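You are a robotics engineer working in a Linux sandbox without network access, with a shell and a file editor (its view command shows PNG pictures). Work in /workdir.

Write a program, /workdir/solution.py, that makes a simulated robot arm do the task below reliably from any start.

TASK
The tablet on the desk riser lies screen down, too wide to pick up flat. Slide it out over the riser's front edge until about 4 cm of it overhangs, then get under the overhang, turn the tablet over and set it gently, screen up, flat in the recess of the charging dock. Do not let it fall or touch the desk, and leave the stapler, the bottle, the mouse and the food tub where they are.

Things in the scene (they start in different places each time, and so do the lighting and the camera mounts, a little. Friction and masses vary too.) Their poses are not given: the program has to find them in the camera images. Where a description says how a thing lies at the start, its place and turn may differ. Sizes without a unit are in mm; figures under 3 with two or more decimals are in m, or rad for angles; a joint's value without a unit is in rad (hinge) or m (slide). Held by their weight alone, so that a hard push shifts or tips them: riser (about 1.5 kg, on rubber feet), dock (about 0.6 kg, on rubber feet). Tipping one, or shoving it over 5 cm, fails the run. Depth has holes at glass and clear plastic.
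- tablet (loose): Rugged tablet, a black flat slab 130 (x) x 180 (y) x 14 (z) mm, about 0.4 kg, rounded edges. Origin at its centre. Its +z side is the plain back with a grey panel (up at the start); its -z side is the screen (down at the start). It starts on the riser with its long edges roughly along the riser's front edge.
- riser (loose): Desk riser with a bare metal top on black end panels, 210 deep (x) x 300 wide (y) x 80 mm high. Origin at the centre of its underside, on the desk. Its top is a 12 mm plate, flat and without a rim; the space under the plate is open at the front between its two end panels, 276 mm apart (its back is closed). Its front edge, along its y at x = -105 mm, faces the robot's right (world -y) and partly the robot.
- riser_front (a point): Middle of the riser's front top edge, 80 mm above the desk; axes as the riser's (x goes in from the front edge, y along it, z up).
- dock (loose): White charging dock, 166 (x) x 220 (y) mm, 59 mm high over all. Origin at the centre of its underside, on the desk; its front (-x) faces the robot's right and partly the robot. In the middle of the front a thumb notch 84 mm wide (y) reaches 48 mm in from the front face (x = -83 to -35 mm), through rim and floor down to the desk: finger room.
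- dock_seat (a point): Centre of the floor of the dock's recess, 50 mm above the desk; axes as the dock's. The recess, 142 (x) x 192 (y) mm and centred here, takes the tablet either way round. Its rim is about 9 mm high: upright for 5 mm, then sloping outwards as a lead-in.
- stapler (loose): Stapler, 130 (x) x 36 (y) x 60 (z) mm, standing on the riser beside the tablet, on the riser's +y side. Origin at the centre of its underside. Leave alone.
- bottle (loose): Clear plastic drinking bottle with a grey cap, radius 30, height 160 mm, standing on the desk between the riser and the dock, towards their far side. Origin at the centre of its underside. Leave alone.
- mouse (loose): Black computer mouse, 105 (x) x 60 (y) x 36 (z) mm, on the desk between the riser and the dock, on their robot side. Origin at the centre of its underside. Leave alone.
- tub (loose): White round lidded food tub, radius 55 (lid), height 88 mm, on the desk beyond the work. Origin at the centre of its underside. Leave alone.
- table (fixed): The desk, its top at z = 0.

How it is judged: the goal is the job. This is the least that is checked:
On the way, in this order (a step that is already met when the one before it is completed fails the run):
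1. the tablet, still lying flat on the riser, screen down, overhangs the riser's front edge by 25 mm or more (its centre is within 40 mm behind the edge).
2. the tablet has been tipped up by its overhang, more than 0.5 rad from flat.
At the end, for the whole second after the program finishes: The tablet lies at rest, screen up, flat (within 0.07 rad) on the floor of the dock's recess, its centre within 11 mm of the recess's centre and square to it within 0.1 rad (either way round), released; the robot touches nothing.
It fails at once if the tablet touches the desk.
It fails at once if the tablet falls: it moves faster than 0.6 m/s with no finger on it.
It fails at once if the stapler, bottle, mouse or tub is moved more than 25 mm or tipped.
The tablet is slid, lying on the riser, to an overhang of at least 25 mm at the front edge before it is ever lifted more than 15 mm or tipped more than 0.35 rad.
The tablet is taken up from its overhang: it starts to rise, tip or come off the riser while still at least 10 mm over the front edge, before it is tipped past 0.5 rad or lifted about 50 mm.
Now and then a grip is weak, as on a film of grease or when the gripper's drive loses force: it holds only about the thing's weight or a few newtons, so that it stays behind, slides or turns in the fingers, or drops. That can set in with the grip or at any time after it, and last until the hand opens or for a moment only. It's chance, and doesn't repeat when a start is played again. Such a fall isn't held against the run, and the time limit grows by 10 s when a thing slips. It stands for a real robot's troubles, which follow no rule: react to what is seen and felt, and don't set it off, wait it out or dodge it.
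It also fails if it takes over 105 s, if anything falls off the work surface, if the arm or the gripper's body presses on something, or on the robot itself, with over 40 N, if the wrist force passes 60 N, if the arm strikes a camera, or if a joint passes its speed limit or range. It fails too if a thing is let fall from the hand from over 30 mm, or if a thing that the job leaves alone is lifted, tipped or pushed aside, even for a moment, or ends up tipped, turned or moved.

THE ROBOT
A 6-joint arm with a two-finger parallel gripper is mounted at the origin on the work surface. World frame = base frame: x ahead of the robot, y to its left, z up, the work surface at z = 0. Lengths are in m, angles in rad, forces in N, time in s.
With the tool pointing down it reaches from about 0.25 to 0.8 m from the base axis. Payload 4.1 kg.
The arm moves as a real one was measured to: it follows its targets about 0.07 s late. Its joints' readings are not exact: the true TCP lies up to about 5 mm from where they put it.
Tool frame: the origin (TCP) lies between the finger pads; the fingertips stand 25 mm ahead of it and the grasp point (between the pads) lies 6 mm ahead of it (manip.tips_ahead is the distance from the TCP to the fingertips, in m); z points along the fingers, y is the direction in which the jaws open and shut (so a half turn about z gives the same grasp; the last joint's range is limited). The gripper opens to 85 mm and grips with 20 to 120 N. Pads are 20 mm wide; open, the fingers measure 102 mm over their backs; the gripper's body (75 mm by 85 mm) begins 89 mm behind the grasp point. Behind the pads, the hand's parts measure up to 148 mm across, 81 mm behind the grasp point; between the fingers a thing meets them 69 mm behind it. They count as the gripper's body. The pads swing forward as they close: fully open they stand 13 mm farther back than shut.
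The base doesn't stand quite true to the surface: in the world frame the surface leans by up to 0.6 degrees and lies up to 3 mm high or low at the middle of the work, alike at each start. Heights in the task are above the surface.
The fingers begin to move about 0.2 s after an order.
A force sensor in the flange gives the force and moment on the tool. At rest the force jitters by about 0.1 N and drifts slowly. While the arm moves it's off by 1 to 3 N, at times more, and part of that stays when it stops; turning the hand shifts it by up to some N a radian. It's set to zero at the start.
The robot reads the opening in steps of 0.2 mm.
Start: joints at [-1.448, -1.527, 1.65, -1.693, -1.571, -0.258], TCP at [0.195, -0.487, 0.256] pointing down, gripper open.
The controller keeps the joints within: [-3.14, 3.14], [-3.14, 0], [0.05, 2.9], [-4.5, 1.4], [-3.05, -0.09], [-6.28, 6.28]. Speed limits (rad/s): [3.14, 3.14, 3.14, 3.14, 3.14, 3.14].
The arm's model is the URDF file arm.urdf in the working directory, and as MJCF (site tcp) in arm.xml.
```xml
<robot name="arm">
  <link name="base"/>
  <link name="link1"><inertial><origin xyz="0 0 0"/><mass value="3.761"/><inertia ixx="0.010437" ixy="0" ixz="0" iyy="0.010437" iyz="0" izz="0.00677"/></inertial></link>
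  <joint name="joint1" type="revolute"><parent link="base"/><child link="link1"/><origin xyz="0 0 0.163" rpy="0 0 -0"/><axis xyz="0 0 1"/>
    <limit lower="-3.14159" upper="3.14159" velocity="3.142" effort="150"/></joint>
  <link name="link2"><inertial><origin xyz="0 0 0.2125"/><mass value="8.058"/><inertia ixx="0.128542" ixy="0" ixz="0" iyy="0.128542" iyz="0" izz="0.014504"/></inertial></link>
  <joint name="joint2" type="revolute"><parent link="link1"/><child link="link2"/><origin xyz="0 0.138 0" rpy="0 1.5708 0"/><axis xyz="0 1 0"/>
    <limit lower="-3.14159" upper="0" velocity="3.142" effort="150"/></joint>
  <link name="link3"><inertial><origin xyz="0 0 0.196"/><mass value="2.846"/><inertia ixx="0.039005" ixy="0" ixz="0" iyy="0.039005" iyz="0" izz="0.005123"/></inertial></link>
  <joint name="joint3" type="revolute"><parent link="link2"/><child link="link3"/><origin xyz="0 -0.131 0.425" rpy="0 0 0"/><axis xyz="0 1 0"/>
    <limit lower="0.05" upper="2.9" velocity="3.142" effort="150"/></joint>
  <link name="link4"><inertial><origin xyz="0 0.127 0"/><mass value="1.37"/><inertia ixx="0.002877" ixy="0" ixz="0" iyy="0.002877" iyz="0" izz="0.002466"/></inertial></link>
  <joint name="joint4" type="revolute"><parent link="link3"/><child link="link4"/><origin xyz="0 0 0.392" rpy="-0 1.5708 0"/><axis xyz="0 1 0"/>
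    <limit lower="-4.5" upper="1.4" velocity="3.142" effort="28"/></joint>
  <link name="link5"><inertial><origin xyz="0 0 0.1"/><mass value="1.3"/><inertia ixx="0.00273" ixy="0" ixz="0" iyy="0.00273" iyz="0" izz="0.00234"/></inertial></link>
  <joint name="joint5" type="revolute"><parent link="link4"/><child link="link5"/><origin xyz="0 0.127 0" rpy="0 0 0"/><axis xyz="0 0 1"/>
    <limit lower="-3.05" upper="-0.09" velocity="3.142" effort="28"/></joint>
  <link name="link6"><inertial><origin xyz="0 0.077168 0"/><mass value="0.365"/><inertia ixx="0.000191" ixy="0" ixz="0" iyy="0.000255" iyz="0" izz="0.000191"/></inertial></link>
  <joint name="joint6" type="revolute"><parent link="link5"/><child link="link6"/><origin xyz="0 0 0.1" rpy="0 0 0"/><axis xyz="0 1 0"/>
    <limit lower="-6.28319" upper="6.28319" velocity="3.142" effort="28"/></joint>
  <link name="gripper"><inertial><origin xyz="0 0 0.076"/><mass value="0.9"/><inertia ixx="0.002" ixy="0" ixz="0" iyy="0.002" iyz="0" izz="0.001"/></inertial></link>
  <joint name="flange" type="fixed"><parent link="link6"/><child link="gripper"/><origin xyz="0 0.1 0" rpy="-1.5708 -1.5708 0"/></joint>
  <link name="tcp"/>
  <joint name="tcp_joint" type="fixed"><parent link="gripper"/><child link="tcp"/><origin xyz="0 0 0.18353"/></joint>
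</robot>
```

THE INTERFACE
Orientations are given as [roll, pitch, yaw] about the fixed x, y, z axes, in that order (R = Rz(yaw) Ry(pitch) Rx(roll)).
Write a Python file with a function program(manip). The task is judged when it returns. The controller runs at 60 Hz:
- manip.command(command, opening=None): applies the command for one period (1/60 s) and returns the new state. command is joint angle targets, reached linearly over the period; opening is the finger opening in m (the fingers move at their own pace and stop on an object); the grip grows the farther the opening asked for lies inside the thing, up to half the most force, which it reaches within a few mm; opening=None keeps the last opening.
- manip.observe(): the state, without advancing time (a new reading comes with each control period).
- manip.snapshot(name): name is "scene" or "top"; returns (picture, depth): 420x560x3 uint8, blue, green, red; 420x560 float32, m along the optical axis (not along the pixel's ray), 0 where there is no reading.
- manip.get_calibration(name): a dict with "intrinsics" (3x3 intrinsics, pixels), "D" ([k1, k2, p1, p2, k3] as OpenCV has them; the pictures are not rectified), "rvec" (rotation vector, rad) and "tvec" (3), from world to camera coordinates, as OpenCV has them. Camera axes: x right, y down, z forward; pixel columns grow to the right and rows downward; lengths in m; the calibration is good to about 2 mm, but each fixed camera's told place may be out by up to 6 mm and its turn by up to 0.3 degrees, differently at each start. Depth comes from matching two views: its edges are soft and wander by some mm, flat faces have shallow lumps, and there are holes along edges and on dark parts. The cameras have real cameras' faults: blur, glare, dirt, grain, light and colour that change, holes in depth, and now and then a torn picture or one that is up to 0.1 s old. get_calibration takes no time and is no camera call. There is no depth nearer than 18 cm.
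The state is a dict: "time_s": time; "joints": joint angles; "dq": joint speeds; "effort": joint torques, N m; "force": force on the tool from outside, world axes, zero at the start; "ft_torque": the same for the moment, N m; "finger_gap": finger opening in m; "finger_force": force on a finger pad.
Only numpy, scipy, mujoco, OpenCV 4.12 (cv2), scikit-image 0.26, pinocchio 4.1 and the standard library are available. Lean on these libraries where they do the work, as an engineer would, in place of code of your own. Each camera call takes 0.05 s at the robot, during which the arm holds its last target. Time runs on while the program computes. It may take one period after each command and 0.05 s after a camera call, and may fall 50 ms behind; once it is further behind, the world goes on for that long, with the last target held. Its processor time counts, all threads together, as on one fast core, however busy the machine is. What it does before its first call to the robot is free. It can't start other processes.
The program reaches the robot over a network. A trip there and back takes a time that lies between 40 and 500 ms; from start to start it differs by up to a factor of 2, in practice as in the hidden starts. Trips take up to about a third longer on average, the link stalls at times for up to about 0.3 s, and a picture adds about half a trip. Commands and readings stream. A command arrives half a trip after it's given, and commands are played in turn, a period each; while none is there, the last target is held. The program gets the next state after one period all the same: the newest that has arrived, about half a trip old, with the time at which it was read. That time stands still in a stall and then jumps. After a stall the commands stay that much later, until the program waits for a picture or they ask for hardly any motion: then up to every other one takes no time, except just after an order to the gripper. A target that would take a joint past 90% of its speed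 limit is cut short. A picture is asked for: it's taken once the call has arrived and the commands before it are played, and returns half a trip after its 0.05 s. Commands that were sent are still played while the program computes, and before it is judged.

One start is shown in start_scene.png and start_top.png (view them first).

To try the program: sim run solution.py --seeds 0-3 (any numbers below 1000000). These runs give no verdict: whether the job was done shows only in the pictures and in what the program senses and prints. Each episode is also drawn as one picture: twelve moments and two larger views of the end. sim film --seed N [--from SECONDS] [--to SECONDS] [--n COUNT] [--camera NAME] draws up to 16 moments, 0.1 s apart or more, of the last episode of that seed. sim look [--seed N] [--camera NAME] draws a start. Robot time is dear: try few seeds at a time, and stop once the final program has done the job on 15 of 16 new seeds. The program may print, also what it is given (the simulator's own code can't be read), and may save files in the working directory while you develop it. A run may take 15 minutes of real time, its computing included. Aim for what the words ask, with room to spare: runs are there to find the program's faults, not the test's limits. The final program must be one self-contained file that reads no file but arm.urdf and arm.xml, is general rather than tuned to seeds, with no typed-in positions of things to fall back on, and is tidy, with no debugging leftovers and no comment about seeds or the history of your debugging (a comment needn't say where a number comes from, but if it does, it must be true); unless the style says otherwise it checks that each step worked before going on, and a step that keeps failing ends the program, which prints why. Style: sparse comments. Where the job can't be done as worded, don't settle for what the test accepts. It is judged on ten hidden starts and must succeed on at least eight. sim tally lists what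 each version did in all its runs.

View /workdir/start_scene.png

View /workdir/start_top.png

```bash
cd /workdir; ls -la; cat arm.xml; sim --help; sim run --help; sim film --help; sim look --help; nproc; python3 -V
```

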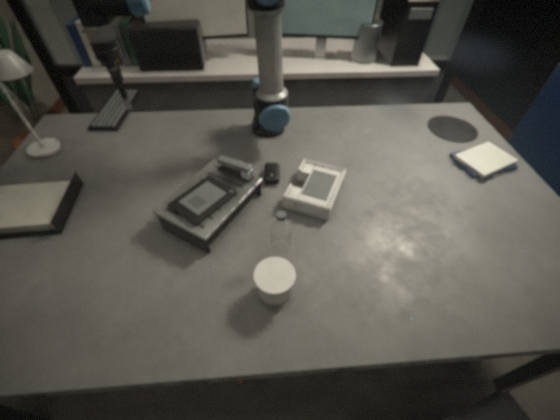

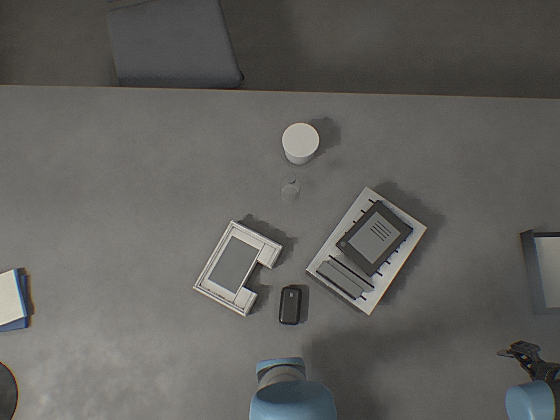

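```text
total 632
drwxr-xr-x  3 agent agent   4096 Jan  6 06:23 .
drwxr-xr-x 23 root  root    4096 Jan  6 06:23 ..
-rw-r--r--  1 agent agent   2854 Jan  1  1970 arm.urdf
-rw-r--r--  1 agent agent   1909 Jan  1  1970 arm.xml
drwxr-xr-x  2 agent agent   4096 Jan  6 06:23 pics
-rw-r--r--  1 agent agent 274518 Jan  1  1970 start_scene.png
-rw-r--r--  1 agent agent 344321 Jan  1  1970 start_top.png
<mujoco model="arm">
  <compiler angle="radian" eulerseq="XYZ"/>
  <worldbody>
    <body name="link1" pos="0 0 0.163" euler="0 0 -0">
      <joint name="joint1" axis="0 0 1" range="-3.14159 3.14159" armature="2.92"/>
      <inertial pos="0 0 0" mass="3.761" fullinertia="0.010437 0.010437 0.00677 0 0 0"/>
      <body name="link2" pos="0 0.138 0" euler="0 1.5708 0">
        <joint name="joint2" axis="0 1 0" range="-3.14159 0" armature="2.92"/>
        <inertial pos="0 0 0.2125" mass="8.058" fullinertia="0.128542 0.128542 0.014504 0 0 0"/>
        <body name="link3" pos="0 -0.131 0.425" euler="0 0 0">
          <joint name="joint3" axis="0 1 0" range="0.05 2.9" armature="2.59"/>
          <inertial pos="0 0 0.196" mass="2.846" fullinertia="0.039005 0.039005 0.005123 0 0 0"/>
          <body name="link4" pos="0 0 0.392" euler="-0 1.5708 0">
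            <joint name="joint4" axis="0 1 0" range="-4.5 1.4" armature="0.303"/>
            <inertial pos="0 0.127 0" mass="1.37" fullinertia="0.002877 0.002877 0.002466 0 0 0"/>
            <body name="link5" pos="0 0.127 0" euler="0 0 0">
              <joint name="joint5" axis="0 0 1" range="-3.05 -0.09" armature="0.298"/>
              <inertial pos="0 0 0.1" mass="1.3" fullinertia="0.00273 0.00273 0.00234 0 0 0"/>
              <body name="link6" pos="0 0 0.1" euler="0 0 0">
                <joint name="joint6" axis="0 1 0" range="-6.28319 6.28319" armature="0.292"/>
                <inertial pos="0 0.077168 0" mass="0.365" fullinertia="0.000191 0.000255 0.000191 0 0 0"/>
                <body name="gripper" pos="0 0.1 0" euler="-1.5708 -1.5708 0">
                  <inertial pos="0 0 0.076" mass="0.9" diaginertia="0.002 0.002 0.001"/>
                  <site name="tcp" pos="0 0 0.18353"/>
                </body>
              </body>
            </body>
          </body>
        </body>
      </body>
    </body>
  </worldbody>
</mujoco>usage: sim [-h] {run,look,film,tally} ...

positional arguments:
  {run,look,film,tally}

options:
  -h, --help            show this help message and exit
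usage: sim run [-h] [--seeds SEEDS] [--film] program

positional arguments:
  program

options:
  -h, --help     show this help message and exit
  --seeds SEEDS
  --film
usage: sim film [-h] [--seed SEED] [--from START] [--to STOP] [--n N]
                [--camera CAMERA]

options:
  -h, --help       show this help message and exit
  --seed SEED
  --from START
  --to STOP
  --n N
  --camera CAMERA
usage: sim look [-h] [--seed SEED] [--camera CAMERA]

options:
  -h, --help       show this help message and exit
  --seed SEED
  --camera CAMERA
4
Python 3.13.15
```

```bash
cd /workdir; mkdir -p data; cat > grab.py <<'E'
import numpy as np, pickle, time, os
def program(manip):
    d={}
    print([a for a in dir(manip) if not a.startswith('_')], manip.tips_ahead)
    print(manip.observe())
    for n in ('top','scene'):
        d[n+'_cal']=manip.get_calibration(n)
        d[n]=[]
        for i in range(5):
            d[n].append(manip.snapshot(n))
            print(manip.observe()['time_s'],end=' ')
        print(d[n+'_cal'])
    k=len(os.listdir('data'))
    pickle.dump(d,open(f'data/g_{time.time_ns()}.pkl','wb'))
E
time sim run grab.py --seeds 0-3; ls -la data pics; sim tally
```

```text
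seed 0: ran (5.18 s)
  peaks (forces smoothed over 0.04 s; joint_speed as a share of its limit): {'wrist_N': 0.02, 'joint_speed': 0.0}
  printed:
    ['PlanningError', 'command', 'get_calibration', 'observe', 'snapshot', 'tips_ahead'] 0.025
    {'time_s': 0.0, 'joints': array([-1.4481  , -1.527096,  1.649604, -1.6932  , -1.5708  , -0.258108]), 'dq': array([ 4.41928762e-04, -2.40812644e-04, -6.12040093e-04, -1.53381343e-04,
           -1.13507318e-03,  9.97916405e-05]), 'effort': array([ 1.11989388e-01, -2.46258524e+01, -2.29776875e+01, -2.54262152e+00,
           -2.81696977e-03,  8.47432577e-03]), 'force': array([0., 0., 0.]), 'ft_torque': array([-6.63760485e-05, -9.33932208e-04,  5.64945305e-04]), 'finger_force': 0.0, 'finger_gap': 0.085432}
    0.2667 0.6833 1.0417 1.4417 1.8 {'intrinsics': array([[404.2675    ,   0.        , 282.69666667],
           [  0.        , 404.39      , 211.36083333],
           [  0.        ,   0.        ,   1.        ]]), 'D': array([ 5.900e-03, -4.444e-02, -1.500e-04, -7.000e-05,  3.001e-02]), 'rvec': array([ 2.0766192 , -2.12718229,  0.24117199]), 'tvec': array([0.0099842 , 0.5743826 , 1.08888578])}
    2.2083 2.625 2.9667 3.375 3.725 {'intrinsics': array([[305.66666667,   0.        , 282.90666667],
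           [  0.        , 305.66666667, 213.        ],
           [  0.        ,   0.        ,   1.        ]]), 'D': array([0., 0., 0., 0., 0.]), 'rvec': array([ 1.82202618,  1.73108825, -0.67451796]), 'tvec': array([-0.04179978, -0.36030277,  1.41099442])}
seed 1: ran (6.59 s)
  peaks (forces smoothed over 0.04 s; joint_speed as a share of its limit): {'wrist_N': 0.02, 'joint_speed': 0.0}
  printed:
    ['PlanningError', 'command', 'get_calibration', 'observe', 'snapshot', 'tips_ahead'] 0.025
    {'time_s': 0.0, 'joints': array([-1.4481  , -1.527096,  1.649604, -1.6932  , -1.5708  , -0.258096]), 'dq': array([-0.0001146 ,  0.0001515 , -0.00049334,  0.00014807,  0.00041357,
            0.000802  ]), 'effort': array([ 1.16589328e-01, -2.46536682e+01, -2.29671888e+01, -2.53947135e+00,
            2.06233019e-02,  1.97429213e-02]), 'force': array([0., 0., 0.]), 'ft_torque': array([0.01082481, 0.00721612, 0.00407891]), 'finger_force': 0.0, 'finger_gap': 0.085432}
    0.3583 0.9083 1.4417 1.9917 2.4833 {'intrinsics': array([[404.2675    ,   0.        , 282.69666667],
           [  0.        , 404.39      , 211.36083333],
           [  0.        ,   0.        ,   1.        ]]), 'D': array([ 5.900e-03, -4.444e-02, -1.500e-04, -7.000e-05,  3.001e-02]), 'rvec': array([ 2.05362402, -2.13607702,  0.24232376]), 'tvec': array([0.03371945, 0.56985535, 1.10903372])}
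    2.9667 3.5417 4.075 4.5417 5.15 {'intrinsics': array([[305.66666667,   0.        , 282.90666667],
           [  0.        , 305.66666667, 213.        ],
           [  0.        ,   0.        ,   1.        ]]), 'D': array([0., 0., 0., 0., 0.]), 'rvec': array([ 1.83596128,  1.67016962, -0.67335816]), 'tvec': array([-0.07561471, -0.35268966,  1.39333719])}
seed 2: ran (5.4 s)
  peaks (forces smoothed over 0.04 s; joint_speed as a share of its limit): {'wrist_N': 0.02, 'joint_speed': 0.0}
  printed:
    ['PlanningError', 'command', 'get_calibration', 'observe', 'snapshot', 'tips_ahead'] 0.025
    {'time_s': 0.0, 'joints': array([-1.448088, -1.527096,  1.649604, -1.6932  , -1.5708  , -0.258096]), 'dq': array([-2.14959657e-04, -3.50966732e-04,  7.05669912e-04,  4.71932266e-04,
            2.36166143e-05, -4.91971839e-04]), 'effort': array([ 1.12065590e-01, -2.46723663e+01, -2.29785164e+01, -2.54304439e+00,
           -8.92209016e-04, -1.52904255e-02]), 'force': array([0., 0., 0.]), 'ft_torque': array([-0.00016617,  0.00157261,  0.00118589]), 'finger_force': 0.0, 'finger_gap': 0.085432}
    0.275 0.6833 1.075 1.5583 1.8917 {'intrinsics': array([[404.2675    ,   0.        , 282.69666667],
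           [  0.        , 404.39      , 211.36083333],
           [  0.        ,   0.        ,   1.        ]]), 'D': array([ 5.900e-03, -4.444e-02, -1.500e-04, -7.000e-05,  3.001e-02]), 'rvec': array([ 2.00406571, -2.20258987,  0.26013545]), 'tvec': array([0.05276456, 0.5756493 , 1.11447307])}
    2.275 2.7 3.1333 3.5917 3.9917 {'intrinsics': array([[305.66666667,   0.        , 282.90666667],
           [  0.        , 305.66666667, 213.        ],
           [  0.        ,   0.        ,   1.        ]]), 'D': array([0., 0., 0., 0., 0.]), 'rvec': array([ 1.82339577,  1.73294537, -0.70495335]), 'tvec': array([-0.02246749, -0.37224321,  1.41712894])}
seed 3: ran (7.0 s)
  peaks (forces smoothed over 0.04 s; joint_speed as a share of its limit): {'wrist_N': 0.02, 'joint_speed': 0.0}
  printed:
    ['PlanningError', 'command', 'get_calibration', 'observe', 'snapshot', 'tips_ahead'] 0.025
    {'time_s': 0.0, 'joints': array([-1.4481  , -1.527096,  1.649604, -1.6932  , -1.570788, -0.258096]), 'dq': array([-0.0003475 ,  0.00041174,  0.00028197,  0.00063213, -0.00062301,
           -0.00030298]), 'effort': array([ 9.43116931e-02, -2.47037809e+01, -2.29832953e+01, -2.51924640e+00,
            9.11759634e-03, -3.05251538e-03]), 'force': array([0., 0., 0.]), 'ft_torque': array([-0.00852177,  0.00133474,  0.00649636]), 'finger_force': 0.0, 'finger_gap': 0.085432}
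    0.4 0.925 1.4917 2.0333 2.5583 {'intrinsics': array([[404.2675    ,   0.        , 282.69666667],
           [  0.        , 404.39      , 211.36083333],
           [  0.        ,   0.        ,   1.        ]]), 'D': array([ 5.900e-03, -4.444e-02, -1.500e-04, -7.000e-05,  3.001e-02]), 'rvec': array([ 2.20965503, -2.01863518,  0.21198109]), 'tvec': array([-0.02766554,  0.55662349,  1.12929612])}
    3.0917 3.65 4.3167 4.8417 5.5333 {'intrinsics': array([[305.66666667,   0.        , 282.90666667],
           [  0.        , 305.66666667, 213.        ],
           [  0.        ,   0.        ,   1.        ]]), 'D': array([0., 0., 0., 0., 0.]), 'rvec': array([ 1.82890364,  1.72049798, -0.68895833]), 'tvec': array([-0.0312182 , -0.37334084,  1.41701277])}
4 run
data:
total 64328
drwxr-xr-x 2 agent agent     4096 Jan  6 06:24 .
drwxr-xr-x 4 agent agent     4096 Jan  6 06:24 ..
-rw-r--r-- 1 agent agent 16465807 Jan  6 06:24 g_1799216672223112918.pkl
-rw-r--r-- 1 agent agent 16465807 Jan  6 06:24 g_1799216672403087389.pkl
-rw-r--r-- 1 agent agent 16465807 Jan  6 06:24 g_1799216674161810074.pkl
-rw-r--r-- 1 agent agent 16465807 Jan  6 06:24 g_1799216675775083743.pkl

pics:
total 8
drwxr-xr-x 2 agent agent 4096 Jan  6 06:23 .
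drwxr-xr-x 4 agent agent 4096 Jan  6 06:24 ..
version 1, grab.py: 4 runs, on seeds 0-3; peak wrist force 0 N, highest fall 0 mm, largest shift of a thing to be left alone 0 mm
The program as it stands hasn't run.

real	0m28.771s
user	0m0.096s
sys	0m0.021s
```

```bash
cd /workdir; cat > v.py <<'E'
import numpy as np,cv2,pickle,glob
fs=sorted(glob.glob('data/g_*.pkl'))
def cloud(depth,cal):
    K=cal['intrinsics'];R=cv2.Rodrigues(cal['rvec'])[0]
    u,v=np.meshgrid(np.arange(560.),np.arange(420.))
    n=cv2.undistortPoints(np.stack([u,v],-1).reshape(-1,1,2),K,cal['D']).reshape(420,560,2)
    P=np.dstack([n*depth[...,None],depth])
    return (P-cal['tvec'])@R
if __name__=='__main__':
  rows=[]
  for f in fs:
    d=pickle.load(open(f,'rb'))
    for n in('top','scene'):
        R=cv2.Rodrigues(d[n+'_cal']['rvec'])[0];print(n,-R.T@d[n+'_cal']['tvec'])
    im,dp=d['top'][0]
    P=cloud(dp,d['top_cal'])
    h=cv2.applyColorMap(np.clip((P[...,2]+.01)/.16*255,0,255).astype('u1'),cv2.COLORMAP_TURBO);h[dp==0]=0
    rows.append(cv2.resize(np.hstack([im[110:350,160:460],h[110:350,160:460]]),None,fx=3,fy=3,interpolation=cv2.INTER_CUBIC))
  cv2.imwrite('a.png',np.vstack(rows[:2]));cv2.imwrite('b.png',np.vstack(rows[2:]))
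E
python3 v.py; sim look --seed 1; sim look --seed 1 --camera x; sim film --seed 1
```

View /workdir/a.png

View /workdir/b.png

```text
top [0.30889628 0.02871684 1.21653807]
scene [ 1.24325974 -0.02036621  0.77538033]
top [3.14886652e-01 1.15823705e-03 1.19018165e+00]
scene [ 1.2239981  -0.02650649  0.78968135]
top [0.32192894 0.01191963 1.21742535]
scene [ 1.24248778 -0.03580544  0.77667576]
top [0.29744961 0.01175537 1.21128587]
scene [ 1.22666599 -0.047965    0.75132284]
picture: /workdir/pics/look_1.png
picture: /workdir/pics/part_0_1.png
refused: cameras: scene, top
```

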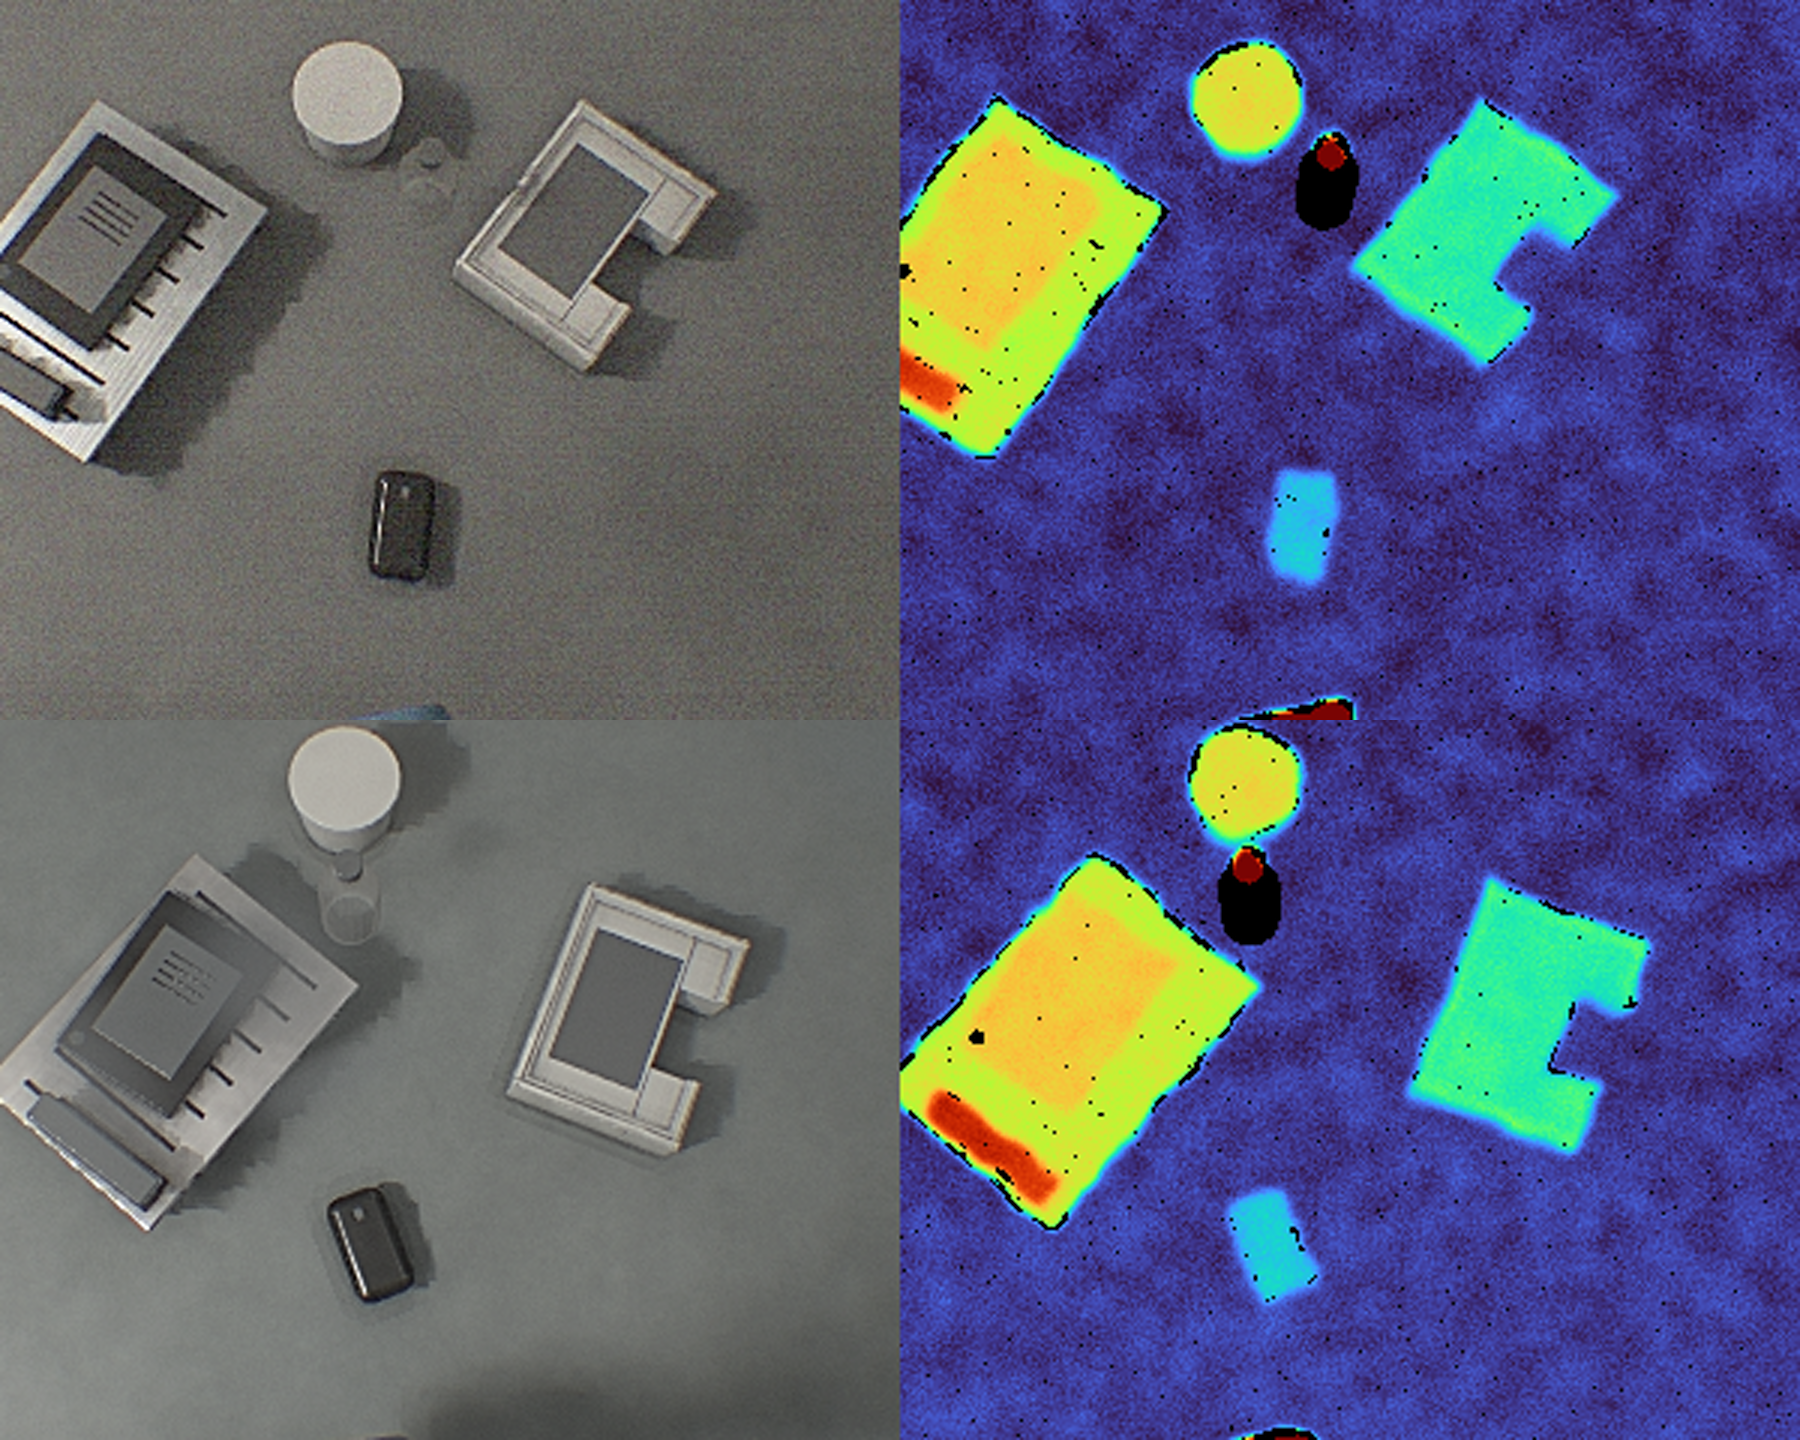

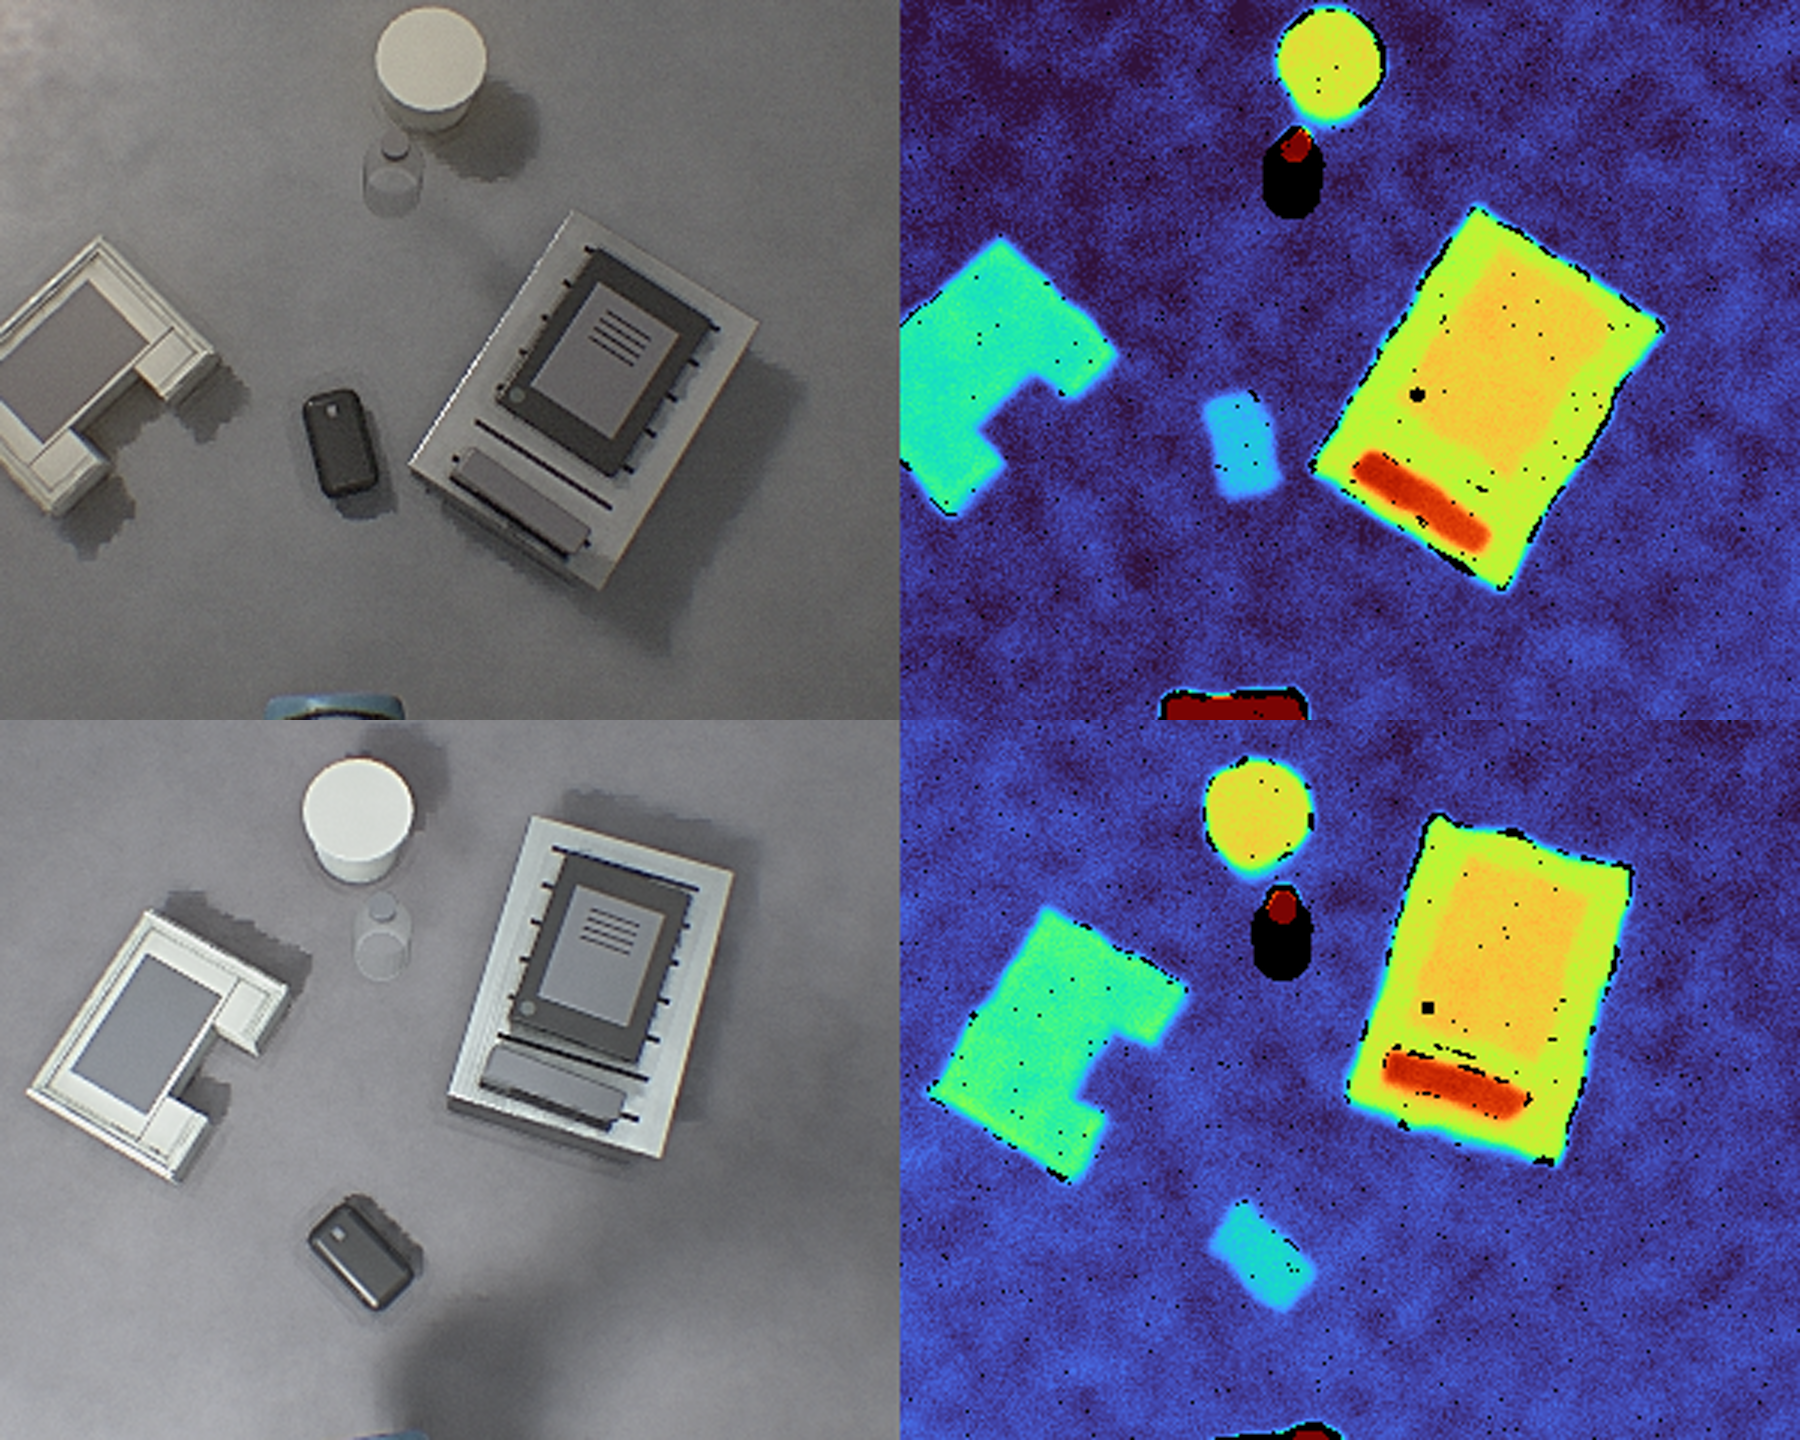

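View /workdir/pics/look_1.png

View /workdir/pics/part_0_1.png

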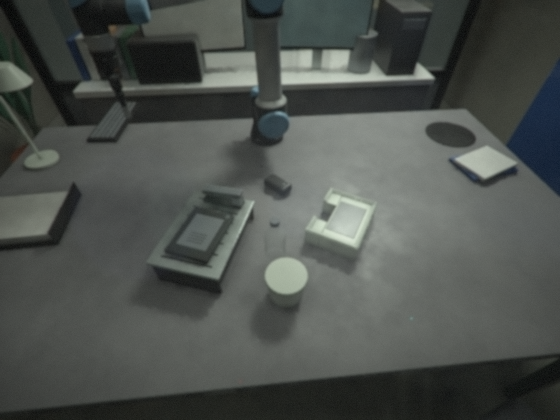

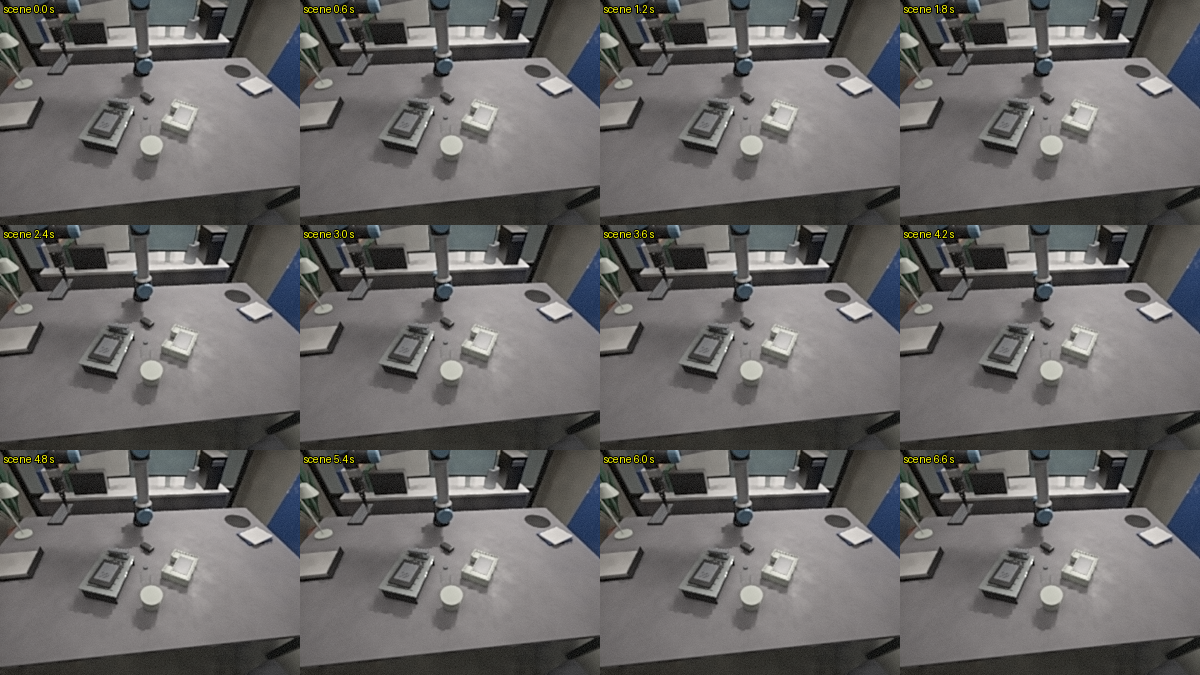

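```bash
cd /workdir; cat > grab.py <<'E'
import numpy as np, pickle, time, os
def program(manip):
    d={'top_cal':manip.get_calibration('top'),'top':[manip.snapshot('top') for i in range(3)]}
    pickle.dump(d,open(f'data/g_{time.time_ns()}.pkl','wb'))
E
time sim run grab.py --seeds 4-15 | grep seed
cat > v2.py <<'E'
from v import *
def ortho(im,cal,z,x0=.1,x1=.85,y0=-.45,y1=.45,r=.002):
    X,Y=np.meshgrid(np.arange(x1,x0,-r),np.arange(y1,y0,-r),indexing='ij')
    uv=cv2.projectPoints(np.stack([X,Y,0*X+z],-1).reshape(-1,3),cal['rvec'],cal['tvec'],cal['intrinsics'],cal['D'])[0].reshape(*X.shape,2).astype('f4')
    return cv2.remap(im,uv,None,cv2.INTER_CUBIC)
T=[]
for f in fs:
    d=pickle.load(open(f,'rb'));T.append(ortho(d['top'][0][0],d['top_cal'],.06))
cv2.imwrite('a.png',np.vstack([np.hstack(T[i:i+4]) for i in range(0,16,4)]))
E
python3 v2.py
```

View /workdir/a.png

```text
seed 4: ran (2.43 s)
seed 5: ran (3.1 s)
seed 6: ran (2.71 s)
seed 7: ran (2.53 s)
seed 8: ran (2.58 s)
seed 9: ran (2.63 s)
seed 10: ran (3.07 s)
seed 11: ran (2.93 s)
seed 12: ran (2.5 s)
seed 13: ran (2.58 s)
seed 14: ran (3.05 s)
seed 15: ran (2.58 s)

real	0m41.510s
user	0m0.082s
sys	0m0.035s
```

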